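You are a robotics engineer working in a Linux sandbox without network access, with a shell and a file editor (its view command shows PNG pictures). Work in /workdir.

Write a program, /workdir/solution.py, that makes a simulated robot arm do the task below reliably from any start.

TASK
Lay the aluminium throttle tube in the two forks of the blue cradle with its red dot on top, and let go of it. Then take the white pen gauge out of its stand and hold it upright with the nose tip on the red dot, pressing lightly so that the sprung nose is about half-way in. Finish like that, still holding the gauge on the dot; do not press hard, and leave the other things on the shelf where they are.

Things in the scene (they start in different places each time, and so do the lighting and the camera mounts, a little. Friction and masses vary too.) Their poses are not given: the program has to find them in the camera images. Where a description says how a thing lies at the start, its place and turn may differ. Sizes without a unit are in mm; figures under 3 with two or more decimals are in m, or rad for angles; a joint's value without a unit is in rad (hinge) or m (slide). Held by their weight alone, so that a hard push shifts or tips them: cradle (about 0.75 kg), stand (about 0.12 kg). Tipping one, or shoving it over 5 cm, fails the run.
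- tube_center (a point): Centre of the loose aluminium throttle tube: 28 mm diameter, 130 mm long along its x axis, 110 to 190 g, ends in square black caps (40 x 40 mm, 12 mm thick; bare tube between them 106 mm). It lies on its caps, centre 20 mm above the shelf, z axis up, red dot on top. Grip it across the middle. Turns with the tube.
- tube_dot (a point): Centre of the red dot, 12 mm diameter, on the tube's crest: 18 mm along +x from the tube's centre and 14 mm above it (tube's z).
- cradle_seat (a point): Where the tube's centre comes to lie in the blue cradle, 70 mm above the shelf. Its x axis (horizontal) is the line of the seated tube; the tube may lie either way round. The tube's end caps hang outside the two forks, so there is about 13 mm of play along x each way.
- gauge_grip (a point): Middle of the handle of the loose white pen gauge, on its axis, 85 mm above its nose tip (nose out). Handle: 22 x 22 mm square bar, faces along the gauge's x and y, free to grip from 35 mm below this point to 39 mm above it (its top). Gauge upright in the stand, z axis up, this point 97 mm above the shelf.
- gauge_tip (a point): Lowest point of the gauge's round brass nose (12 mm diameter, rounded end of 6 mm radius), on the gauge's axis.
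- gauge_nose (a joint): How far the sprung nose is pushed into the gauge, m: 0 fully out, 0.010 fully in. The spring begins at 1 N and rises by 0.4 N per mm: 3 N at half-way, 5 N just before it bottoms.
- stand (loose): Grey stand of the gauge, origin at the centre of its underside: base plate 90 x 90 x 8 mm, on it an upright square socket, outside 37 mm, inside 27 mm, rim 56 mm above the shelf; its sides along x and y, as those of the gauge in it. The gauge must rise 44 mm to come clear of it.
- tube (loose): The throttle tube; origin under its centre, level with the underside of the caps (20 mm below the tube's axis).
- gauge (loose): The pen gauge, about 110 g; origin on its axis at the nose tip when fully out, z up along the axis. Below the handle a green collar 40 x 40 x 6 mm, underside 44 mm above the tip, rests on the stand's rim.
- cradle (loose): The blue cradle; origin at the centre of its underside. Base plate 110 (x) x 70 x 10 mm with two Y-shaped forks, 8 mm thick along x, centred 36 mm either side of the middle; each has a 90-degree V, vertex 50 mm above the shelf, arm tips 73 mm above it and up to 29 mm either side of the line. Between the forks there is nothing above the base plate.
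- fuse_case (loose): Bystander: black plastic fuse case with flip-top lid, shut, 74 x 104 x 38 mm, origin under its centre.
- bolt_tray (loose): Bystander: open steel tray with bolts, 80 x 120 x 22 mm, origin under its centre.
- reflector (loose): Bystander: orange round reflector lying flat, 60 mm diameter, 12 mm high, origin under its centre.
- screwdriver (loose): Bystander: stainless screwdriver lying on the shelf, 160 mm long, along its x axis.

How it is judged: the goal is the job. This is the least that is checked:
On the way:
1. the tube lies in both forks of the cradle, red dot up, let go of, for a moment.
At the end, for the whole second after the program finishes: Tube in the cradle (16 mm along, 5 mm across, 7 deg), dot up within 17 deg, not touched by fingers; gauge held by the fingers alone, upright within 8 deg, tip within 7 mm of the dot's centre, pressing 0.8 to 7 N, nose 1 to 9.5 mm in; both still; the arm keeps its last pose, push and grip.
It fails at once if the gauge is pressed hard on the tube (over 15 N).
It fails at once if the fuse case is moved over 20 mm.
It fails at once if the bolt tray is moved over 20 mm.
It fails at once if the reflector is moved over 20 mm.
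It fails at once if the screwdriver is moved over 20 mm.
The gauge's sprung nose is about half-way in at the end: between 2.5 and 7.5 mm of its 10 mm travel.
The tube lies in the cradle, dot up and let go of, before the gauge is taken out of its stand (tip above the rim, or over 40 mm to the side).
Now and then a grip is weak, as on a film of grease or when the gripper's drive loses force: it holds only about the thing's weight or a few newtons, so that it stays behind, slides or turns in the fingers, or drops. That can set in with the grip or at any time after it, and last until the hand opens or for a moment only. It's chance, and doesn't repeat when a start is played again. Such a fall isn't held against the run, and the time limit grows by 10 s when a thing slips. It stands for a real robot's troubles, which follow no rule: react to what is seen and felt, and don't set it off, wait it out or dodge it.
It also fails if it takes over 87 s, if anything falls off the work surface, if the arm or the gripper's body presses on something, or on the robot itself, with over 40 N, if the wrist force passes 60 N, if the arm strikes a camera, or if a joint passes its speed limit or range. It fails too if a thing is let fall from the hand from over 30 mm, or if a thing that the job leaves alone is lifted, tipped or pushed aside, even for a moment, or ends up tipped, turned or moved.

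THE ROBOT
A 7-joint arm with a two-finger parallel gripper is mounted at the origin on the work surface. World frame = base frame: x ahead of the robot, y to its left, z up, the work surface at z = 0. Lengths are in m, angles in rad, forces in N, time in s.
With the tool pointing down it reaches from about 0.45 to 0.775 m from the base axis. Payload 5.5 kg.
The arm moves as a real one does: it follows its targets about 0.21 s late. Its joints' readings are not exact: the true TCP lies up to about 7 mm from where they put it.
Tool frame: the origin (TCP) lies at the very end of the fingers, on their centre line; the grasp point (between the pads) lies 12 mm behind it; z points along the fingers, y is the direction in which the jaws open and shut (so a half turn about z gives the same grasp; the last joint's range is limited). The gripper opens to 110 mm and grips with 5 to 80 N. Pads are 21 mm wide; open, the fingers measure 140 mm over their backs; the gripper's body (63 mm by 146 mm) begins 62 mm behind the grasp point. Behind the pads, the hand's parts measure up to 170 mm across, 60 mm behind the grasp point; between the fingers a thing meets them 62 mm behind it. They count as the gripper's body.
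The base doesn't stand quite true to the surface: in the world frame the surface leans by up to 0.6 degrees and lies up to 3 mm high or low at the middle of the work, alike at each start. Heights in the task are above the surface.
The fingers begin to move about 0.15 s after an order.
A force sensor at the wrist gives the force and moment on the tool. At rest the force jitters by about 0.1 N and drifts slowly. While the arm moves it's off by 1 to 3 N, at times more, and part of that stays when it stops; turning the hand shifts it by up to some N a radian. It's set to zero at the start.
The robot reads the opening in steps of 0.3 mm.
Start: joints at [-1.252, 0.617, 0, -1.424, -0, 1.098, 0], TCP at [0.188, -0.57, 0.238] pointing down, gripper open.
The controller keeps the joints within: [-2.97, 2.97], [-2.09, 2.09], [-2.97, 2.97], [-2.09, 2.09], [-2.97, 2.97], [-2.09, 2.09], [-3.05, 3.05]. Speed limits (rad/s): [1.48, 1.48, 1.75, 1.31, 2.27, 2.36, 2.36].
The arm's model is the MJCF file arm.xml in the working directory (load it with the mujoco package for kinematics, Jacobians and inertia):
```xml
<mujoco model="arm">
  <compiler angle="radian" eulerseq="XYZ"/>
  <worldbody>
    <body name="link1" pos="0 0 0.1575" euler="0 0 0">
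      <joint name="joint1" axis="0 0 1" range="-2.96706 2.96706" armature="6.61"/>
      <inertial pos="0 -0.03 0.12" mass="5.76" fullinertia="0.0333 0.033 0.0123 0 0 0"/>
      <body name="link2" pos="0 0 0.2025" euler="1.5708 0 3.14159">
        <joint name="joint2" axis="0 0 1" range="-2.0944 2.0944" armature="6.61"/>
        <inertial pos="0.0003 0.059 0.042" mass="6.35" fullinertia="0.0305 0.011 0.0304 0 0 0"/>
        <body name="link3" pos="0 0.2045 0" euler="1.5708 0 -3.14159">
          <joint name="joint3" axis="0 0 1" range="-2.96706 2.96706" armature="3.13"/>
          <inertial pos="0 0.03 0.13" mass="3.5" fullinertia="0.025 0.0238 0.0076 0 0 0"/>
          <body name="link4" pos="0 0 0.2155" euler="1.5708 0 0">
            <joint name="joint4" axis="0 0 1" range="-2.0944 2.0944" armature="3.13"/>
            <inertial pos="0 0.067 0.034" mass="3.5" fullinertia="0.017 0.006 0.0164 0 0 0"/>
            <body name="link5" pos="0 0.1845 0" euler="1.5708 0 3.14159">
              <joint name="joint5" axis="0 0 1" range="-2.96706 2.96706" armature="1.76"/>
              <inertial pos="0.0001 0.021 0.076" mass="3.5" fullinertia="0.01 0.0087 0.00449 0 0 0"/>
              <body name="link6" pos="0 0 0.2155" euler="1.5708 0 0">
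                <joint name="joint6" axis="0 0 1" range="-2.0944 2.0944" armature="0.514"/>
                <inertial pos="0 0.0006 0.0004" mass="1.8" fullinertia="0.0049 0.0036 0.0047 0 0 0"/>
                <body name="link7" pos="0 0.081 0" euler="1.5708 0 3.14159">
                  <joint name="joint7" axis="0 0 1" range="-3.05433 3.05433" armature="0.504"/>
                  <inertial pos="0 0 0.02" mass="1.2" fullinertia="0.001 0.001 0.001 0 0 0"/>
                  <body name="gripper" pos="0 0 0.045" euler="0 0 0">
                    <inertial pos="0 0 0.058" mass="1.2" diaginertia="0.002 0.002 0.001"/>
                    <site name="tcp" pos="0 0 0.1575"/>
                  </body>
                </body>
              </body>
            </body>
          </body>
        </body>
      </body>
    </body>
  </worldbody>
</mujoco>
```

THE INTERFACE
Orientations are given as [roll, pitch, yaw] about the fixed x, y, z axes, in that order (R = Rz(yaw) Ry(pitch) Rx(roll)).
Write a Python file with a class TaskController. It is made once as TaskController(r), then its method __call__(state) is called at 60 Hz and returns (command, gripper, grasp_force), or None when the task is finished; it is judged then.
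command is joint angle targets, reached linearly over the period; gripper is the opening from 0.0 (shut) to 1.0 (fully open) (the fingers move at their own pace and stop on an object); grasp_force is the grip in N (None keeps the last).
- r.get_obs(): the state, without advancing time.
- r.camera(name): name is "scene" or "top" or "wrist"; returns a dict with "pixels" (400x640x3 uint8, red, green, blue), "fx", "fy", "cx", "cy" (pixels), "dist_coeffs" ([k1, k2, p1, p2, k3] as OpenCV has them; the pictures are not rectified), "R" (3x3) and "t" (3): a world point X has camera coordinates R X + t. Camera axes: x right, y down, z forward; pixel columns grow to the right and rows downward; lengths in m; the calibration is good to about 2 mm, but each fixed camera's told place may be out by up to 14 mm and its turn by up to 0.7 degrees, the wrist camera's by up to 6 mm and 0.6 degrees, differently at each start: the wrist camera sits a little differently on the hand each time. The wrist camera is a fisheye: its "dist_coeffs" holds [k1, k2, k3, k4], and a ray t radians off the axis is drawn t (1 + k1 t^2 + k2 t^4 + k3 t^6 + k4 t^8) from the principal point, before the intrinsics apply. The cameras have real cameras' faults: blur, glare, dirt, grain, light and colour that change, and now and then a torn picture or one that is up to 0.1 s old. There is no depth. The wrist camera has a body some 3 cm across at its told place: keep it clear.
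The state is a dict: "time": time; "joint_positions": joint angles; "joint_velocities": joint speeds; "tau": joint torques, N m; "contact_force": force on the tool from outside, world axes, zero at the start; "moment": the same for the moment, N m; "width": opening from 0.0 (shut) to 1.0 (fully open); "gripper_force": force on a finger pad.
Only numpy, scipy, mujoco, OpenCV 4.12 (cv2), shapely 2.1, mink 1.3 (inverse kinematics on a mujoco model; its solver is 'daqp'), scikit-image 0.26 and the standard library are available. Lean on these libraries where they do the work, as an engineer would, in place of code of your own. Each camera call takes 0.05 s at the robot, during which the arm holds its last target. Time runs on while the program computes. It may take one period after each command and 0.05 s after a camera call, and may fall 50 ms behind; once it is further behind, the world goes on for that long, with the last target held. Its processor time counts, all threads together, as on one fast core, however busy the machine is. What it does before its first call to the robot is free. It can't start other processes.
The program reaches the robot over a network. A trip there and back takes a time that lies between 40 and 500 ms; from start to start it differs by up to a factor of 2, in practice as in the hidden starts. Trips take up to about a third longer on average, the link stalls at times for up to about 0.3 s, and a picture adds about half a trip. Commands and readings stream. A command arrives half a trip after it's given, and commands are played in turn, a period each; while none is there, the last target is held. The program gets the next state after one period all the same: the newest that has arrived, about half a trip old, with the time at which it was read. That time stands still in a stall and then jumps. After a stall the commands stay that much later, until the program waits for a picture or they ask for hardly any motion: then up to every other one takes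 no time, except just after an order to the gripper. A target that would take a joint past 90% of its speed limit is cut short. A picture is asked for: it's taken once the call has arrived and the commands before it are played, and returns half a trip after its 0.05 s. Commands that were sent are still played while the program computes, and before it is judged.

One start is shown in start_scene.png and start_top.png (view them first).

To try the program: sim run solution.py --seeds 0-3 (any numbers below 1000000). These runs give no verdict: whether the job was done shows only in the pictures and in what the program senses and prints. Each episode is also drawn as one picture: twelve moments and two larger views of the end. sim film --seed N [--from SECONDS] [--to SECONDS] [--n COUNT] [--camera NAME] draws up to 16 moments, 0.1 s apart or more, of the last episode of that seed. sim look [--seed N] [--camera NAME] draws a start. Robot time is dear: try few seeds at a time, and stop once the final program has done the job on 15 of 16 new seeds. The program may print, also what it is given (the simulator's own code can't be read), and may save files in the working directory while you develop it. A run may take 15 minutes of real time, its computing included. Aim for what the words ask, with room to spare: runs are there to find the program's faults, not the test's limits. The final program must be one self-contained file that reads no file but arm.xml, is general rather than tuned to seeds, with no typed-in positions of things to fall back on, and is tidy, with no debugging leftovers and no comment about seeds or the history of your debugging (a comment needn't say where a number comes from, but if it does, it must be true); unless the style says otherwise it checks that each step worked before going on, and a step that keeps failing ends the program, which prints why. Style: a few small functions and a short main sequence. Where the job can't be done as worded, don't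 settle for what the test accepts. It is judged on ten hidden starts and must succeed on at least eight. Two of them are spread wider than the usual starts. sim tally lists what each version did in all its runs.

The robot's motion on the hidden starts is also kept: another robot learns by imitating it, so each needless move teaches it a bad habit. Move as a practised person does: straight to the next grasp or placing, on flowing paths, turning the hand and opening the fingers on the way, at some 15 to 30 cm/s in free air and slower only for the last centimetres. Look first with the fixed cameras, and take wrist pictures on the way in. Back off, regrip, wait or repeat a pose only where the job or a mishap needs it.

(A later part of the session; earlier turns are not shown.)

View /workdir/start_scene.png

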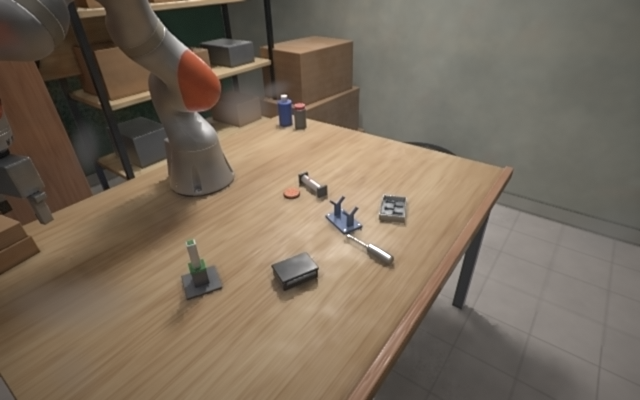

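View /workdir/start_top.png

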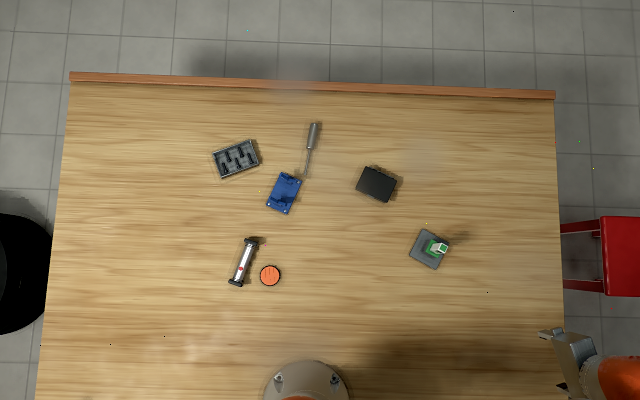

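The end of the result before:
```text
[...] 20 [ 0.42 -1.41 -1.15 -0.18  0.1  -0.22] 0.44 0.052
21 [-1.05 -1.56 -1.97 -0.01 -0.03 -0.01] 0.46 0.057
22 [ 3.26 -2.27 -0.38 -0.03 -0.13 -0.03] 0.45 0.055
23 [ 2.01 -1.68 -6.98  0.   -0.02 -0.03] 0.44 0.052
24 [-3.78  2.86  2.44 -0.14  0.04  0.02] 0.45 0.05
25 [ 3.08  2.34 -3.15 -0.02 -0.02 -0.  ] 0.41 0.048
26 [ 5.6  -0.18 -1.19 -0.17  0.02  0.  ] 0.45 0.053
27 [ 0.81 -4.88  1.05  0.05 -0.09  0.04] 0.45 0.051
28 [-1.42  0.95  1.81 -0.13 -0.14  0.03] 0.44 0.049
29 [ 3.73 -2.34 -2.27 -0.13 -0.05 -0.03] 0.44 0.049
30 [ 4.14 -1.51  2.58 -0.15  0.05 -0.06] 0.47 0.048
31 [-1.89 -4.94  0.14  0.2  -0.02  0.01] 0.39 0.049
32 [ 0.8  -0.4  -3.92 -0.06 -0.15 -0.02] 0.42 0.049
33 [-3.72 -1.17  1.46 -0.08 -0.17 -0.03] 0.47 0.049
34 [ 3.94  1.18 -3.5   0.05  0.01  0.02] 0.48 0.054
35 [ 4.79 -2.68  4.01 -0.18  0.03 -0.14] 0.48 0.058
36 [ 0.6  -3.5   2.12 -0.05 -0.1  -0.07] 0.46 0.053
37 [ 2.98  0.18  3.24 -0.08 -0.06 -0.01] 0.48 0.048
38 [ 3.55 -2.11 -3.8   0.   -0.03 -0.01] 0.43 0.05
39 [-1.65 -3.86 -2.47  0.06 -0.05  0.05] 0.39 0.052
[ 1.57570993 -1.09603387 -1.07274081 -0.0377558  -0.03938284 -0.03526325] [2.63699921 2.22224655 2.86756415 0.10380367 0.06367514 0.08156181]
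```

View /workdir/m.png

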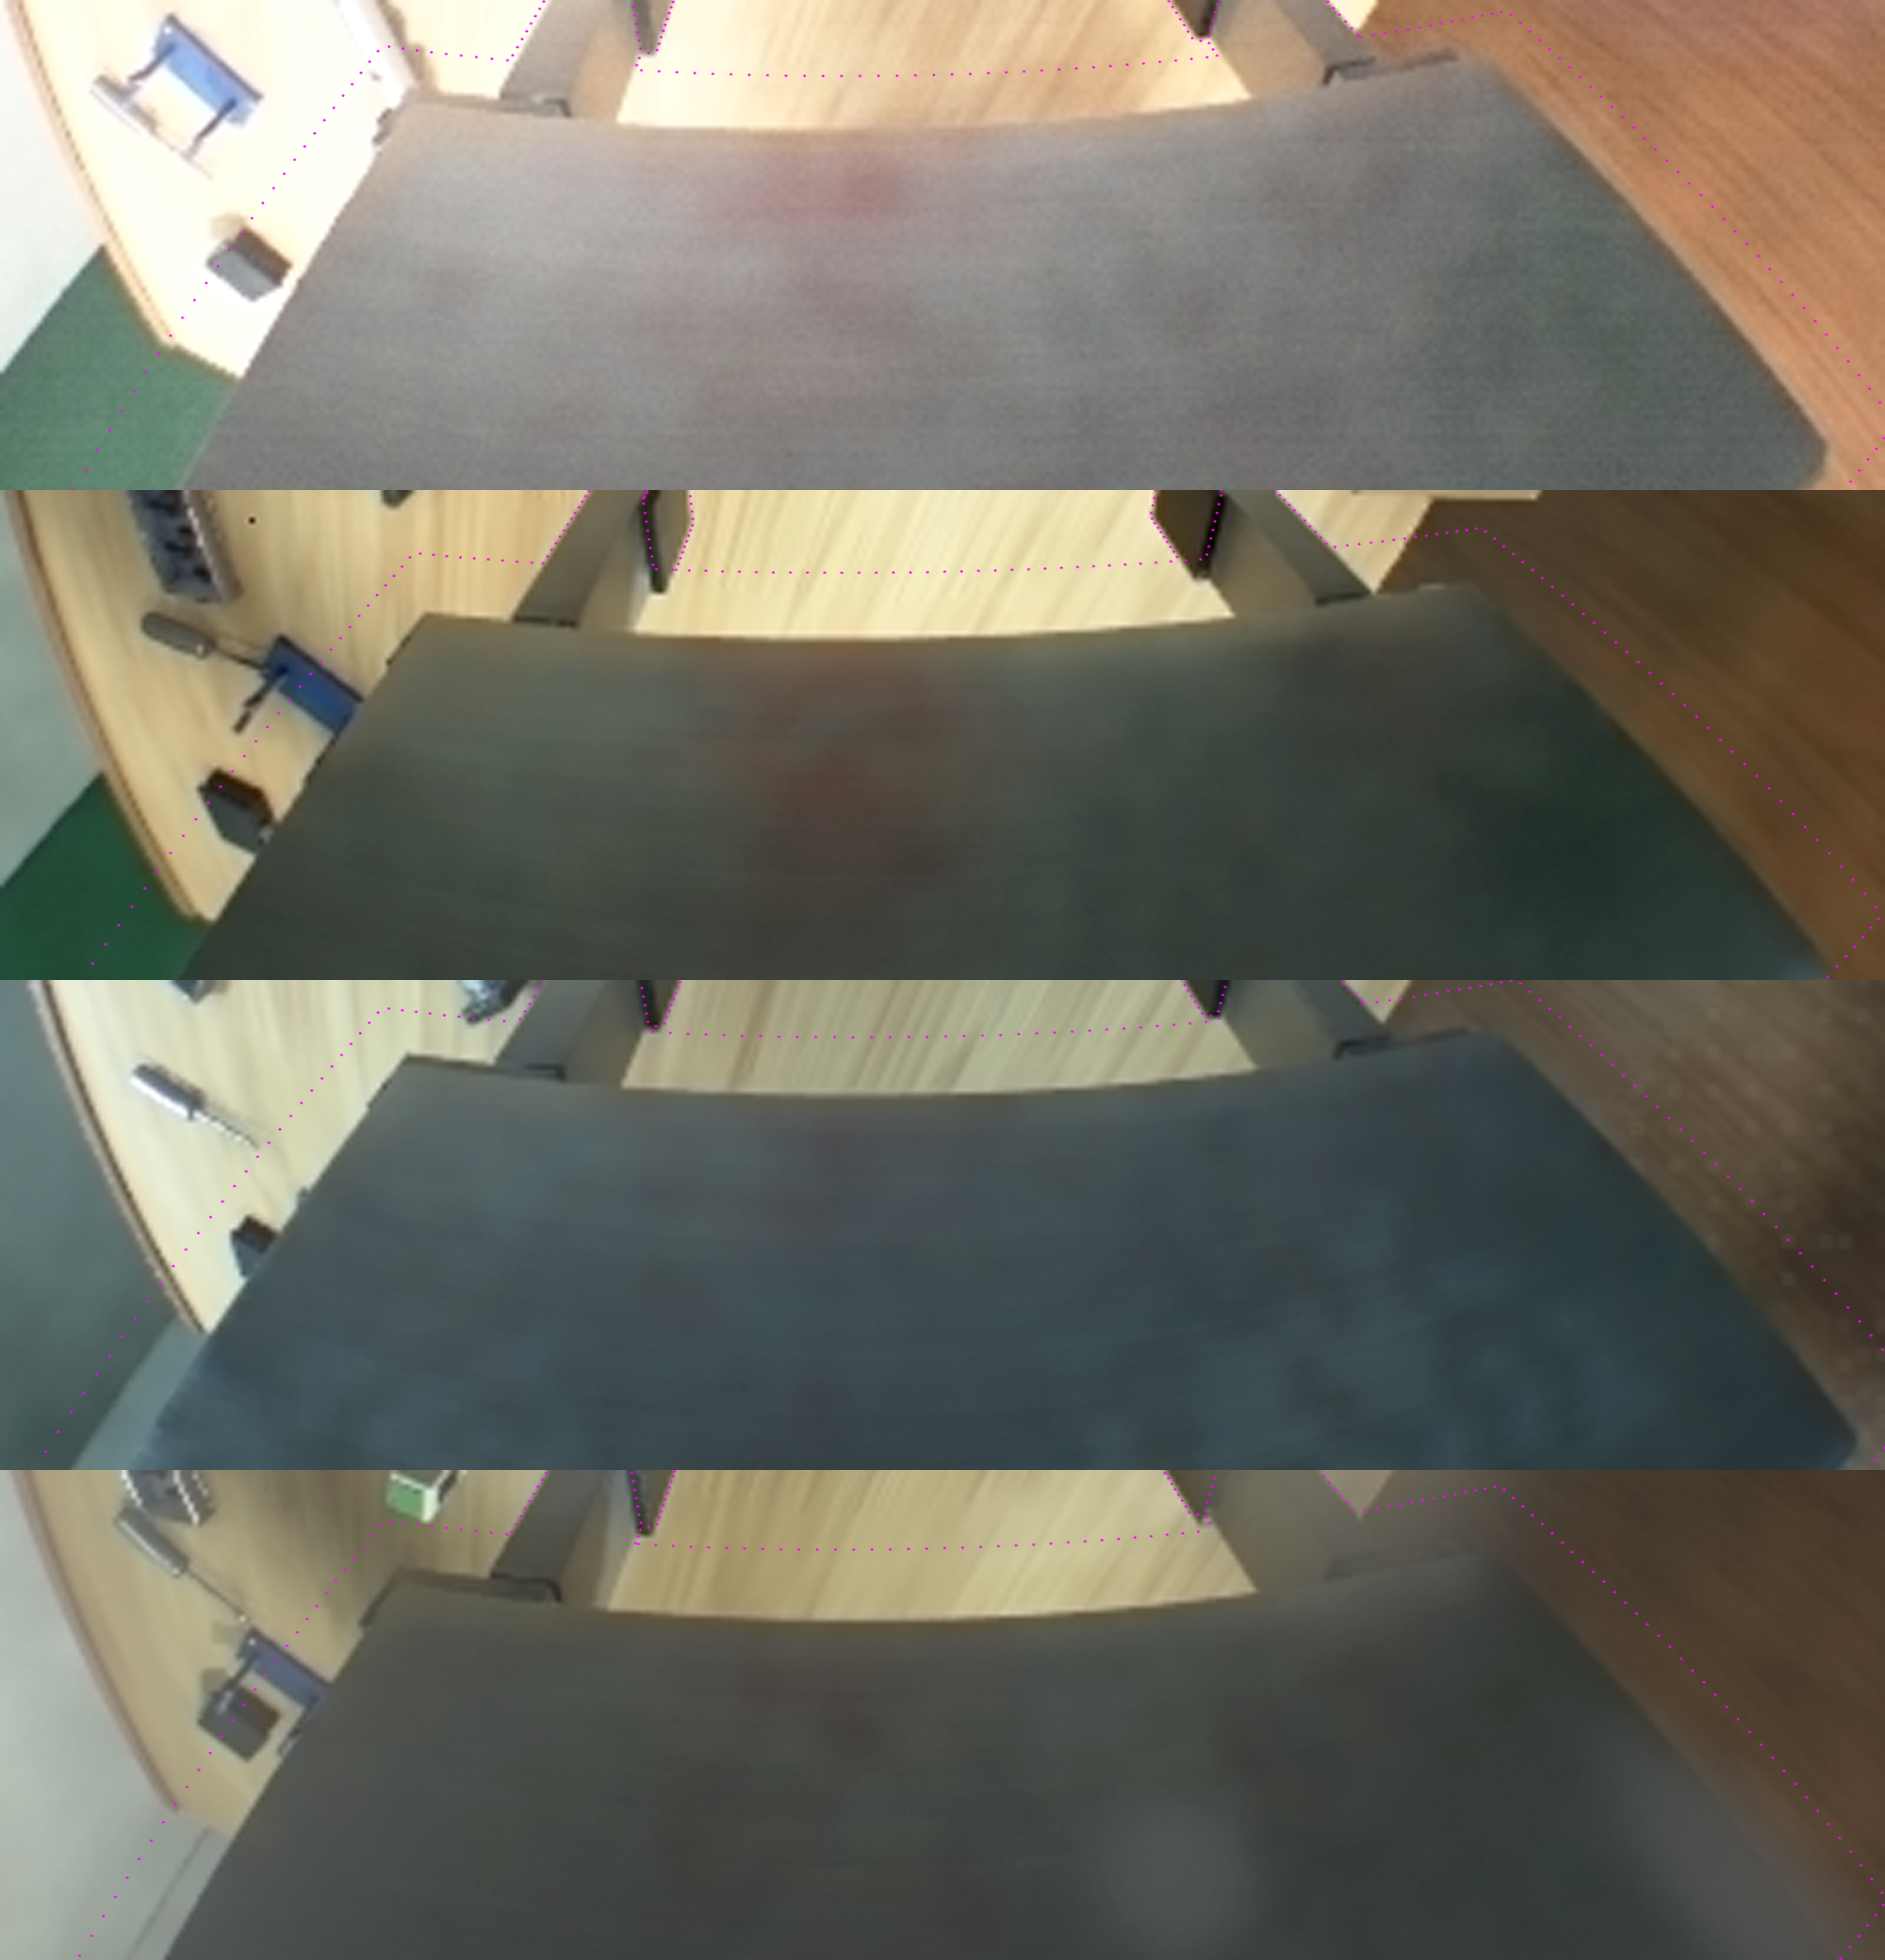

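```bash
cd /workdir; cat > dev/t_hand2.py <<'E'
from t_hand import *
from scipy.optimize import minimize
from multiprocessing import Pool
views=[View({**shot,'pixels':cv2.imread(f'looks/wrist_{s}.png')[...,::-1].copy()},M) for s in range(40)]
def setp(x):
    px,py,pz,pb,pt,pl,ft,fw,fz,pw=x
    V.SHAPES['palm']=[box((0,0,-(pz+pb)/2),(2*px,2*py,pb-pz),STEEL)]
    for n,s in(('left',1),('right',-1)):
        V.SHAPES[n]=[box((0,s*pt/2,-pl/2),(pw,pt,pl),BLACK),box((0,s*(pt+ft)/2,-(fz+90)/2),(fw,ft-pt,90-fz),STEEL)]
    V.SCENE=Shapes()
fr=pose(views[0].eye); sig=np.array([4*MM]*3+[.35*DEG]*3)
def resid(v,P):
    uv,n,st,J=outline(v,P,{},fr,.003); o=np.arange(-3,3.1,.25)
    pr=np.einsum('nsc,nc->ns',sample(cv2.GaussianBlur(v.features,(0,0),.7),uv[:,None]+o[:,None]*n[:,None]),st)
    sl=pr[:,4:]-pr[:,:-4]; return np.mean(np.clip(sl[:,10]/np.maximum(sl.max(1),4),0,1))
x0=np.array([31.5,73,84,150,3,24,15,21,0,21.])
def one(a):
    x,i,P=a; setp(x); v=views[i]; g=np.arange(-6,7,1)*MM
    if P is None: P=search(v,hand(.11),{},fr,[g,g,g,[0],[0],[0]])
    d0=inv(fr)@P['palm']@fr
    P=moved(hand(.11),fr,np.r_[d0[:3,3],0,0,0]); P,f=refine(v,P,{},fr,sig)
    E=inv(fr)@P['palm']@fr
    return resid(v,P),np.r_[E[:3,3]/MM,Rotation.from_matrix(E[:3,:3]).as_rotvec()/DEG],P,f
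pool=Pool(4)
def ev(x,Ps): return pool.map(one,[(x,i,Ps[i]) for i in range(40)])
best=max([(np.mean([r[0] for r in ev(np.r_[31.5,73,z,150,x0[4:]],[None]*40)]),z) for z in (80,82,84,86,88)]); print(best); x0[2]=best[1]
Ps=[r[2] for r in ev(x0,[None]*40)]
def cost(x):
    R=ev(x,Ps); m=np.mean([r[1] for r in R],0)
    return -np.mean([r[0] for r in R])+.002*(np.sum((m[:3]/.45)**2)+np.sum((m[3:]/.05)**2))/6
x=x0.copy(); c=cost(x)
for step in (2,1,1,.5,.5,.25,.25):
    for k in range(10):
        for s in (1,-1):
            while True:
                y=x.copy(); y[k]+=s*step; cy=cost(y)
                if cy<c-1e-4: x,c=y,cy
                else: break
    R=ev(x,Ps); Ps=[r[2] for r in R]; c=cost(x); print(step,x,c,np.mean([r[1] for r in R],0).round(2),np.std([r[1] for r in R],0).round(2),flush=True)
print([round(r[3],2) for r in R]); setp(x)
montage([overlay(V,views[s],Ps[s],k=5,half=(200,125))[100:900] for s in (0,4)],1)
E
time python dev/t_hand2.py
```

View /workdir/m.png

```text
(np.float64(0.5495090916750592), 82)
2 [ 29.5  65.   82.  144.    3.   26.   15.   21.    0.   21. ] -0.6940405880069755 [ 1.08 -0.5  -1.51  0.23  0.08 -0.01] [2.53 2.31 2.21 0.16 0.21 0.12]
1 [ 29.5  65.   82.  145.    3.   26.   15.   21.   -1.   21. ] -0.7048842734233135 [ 1.31 -0.5  -1.28  0.22  0.04 -0.03] [2.55 2.29 2.26 0.18 0.18 0.11]
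1 [ 29.5  66.   82.  145.    3.   26.   15.   21.    0.   21. ] -0.7132103551541691 [ 1.46 -0.9  -1.32  0.07 -0.03 -0.01] [2.45 2.09 2.22 0.16 0.18 0.14]
0.5 [ 29.5  66.   82.  145.    3.   26.   14.5  21.   -0.5  21. ] -0.7167534197481942 [ 1.36 -1.   -1.42  0.03 -0.03 -0.02] [2.48 2.06 2.23 0.15 0.18 0.14]
0.5 [ 29.   66.   81.5 145.    3.   26.5  14.5  21.   -0.5  21. ] -0.722288629755371 [ 1.34 -0.69 -1.37  0.14 -0.02 -0.04] [2.51 2.17 2.23 0.14 0.18 0.14]
0.25 [ 28.5   66.25  81.25 145.     3.    26.25  14.5   20.75  -0.5   21.  ] -0.7323714375783507 [ 1.08 -0.67 -1.28  0.15  0.05 -0.04] [2.51 2.16 2.23 0.14 0.18 0.14]
0.25 [ 28.25  66.25  81.   145.     3.    26.25  14.5   20.75  -0.25  21.  ] -0.7360564793473093 [ 1.1  -0.54 -1.28  0.19  0.04 -0.05] [2.57 2.25 2.25 0.18 0.16 0.14]
[np.float64(0.73), np.float64(0.74), np.float64(0.76), np.float64(0.72), np.float64(0.76), np.float64(0.77), np.float64(0.65), np.float64(0.79), np.float64(0.67), np.float64(0.7), np.float64(0.79), np.float64(0.7), np.float64(0.71), np.float64(0.67), np.float64(0.74), np.float64(0.73), np.float64(0.73), np.float64(0.63), np.float64(0.62), np.float64(0.74), np.float64(0.72), np.float64(0.67), np.float64(0.69), np.float64(0.81), np.float64(0.88), np.float64(0.79), np.float64(0.7), np.float64(0.67), np.float64(0.67), np.float64(0.82), np.float64(0.79), np.float64(0.61), np.float64(0.81), np.float64(0.76), np.float64(0.81), np.float64(0.75), np.float64(0.73), np.float64(0.76), np.float64(0.68), np.float64(0.79)]

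real	1m8.852s
user	4m4.589s
sys	0m4.705s
```

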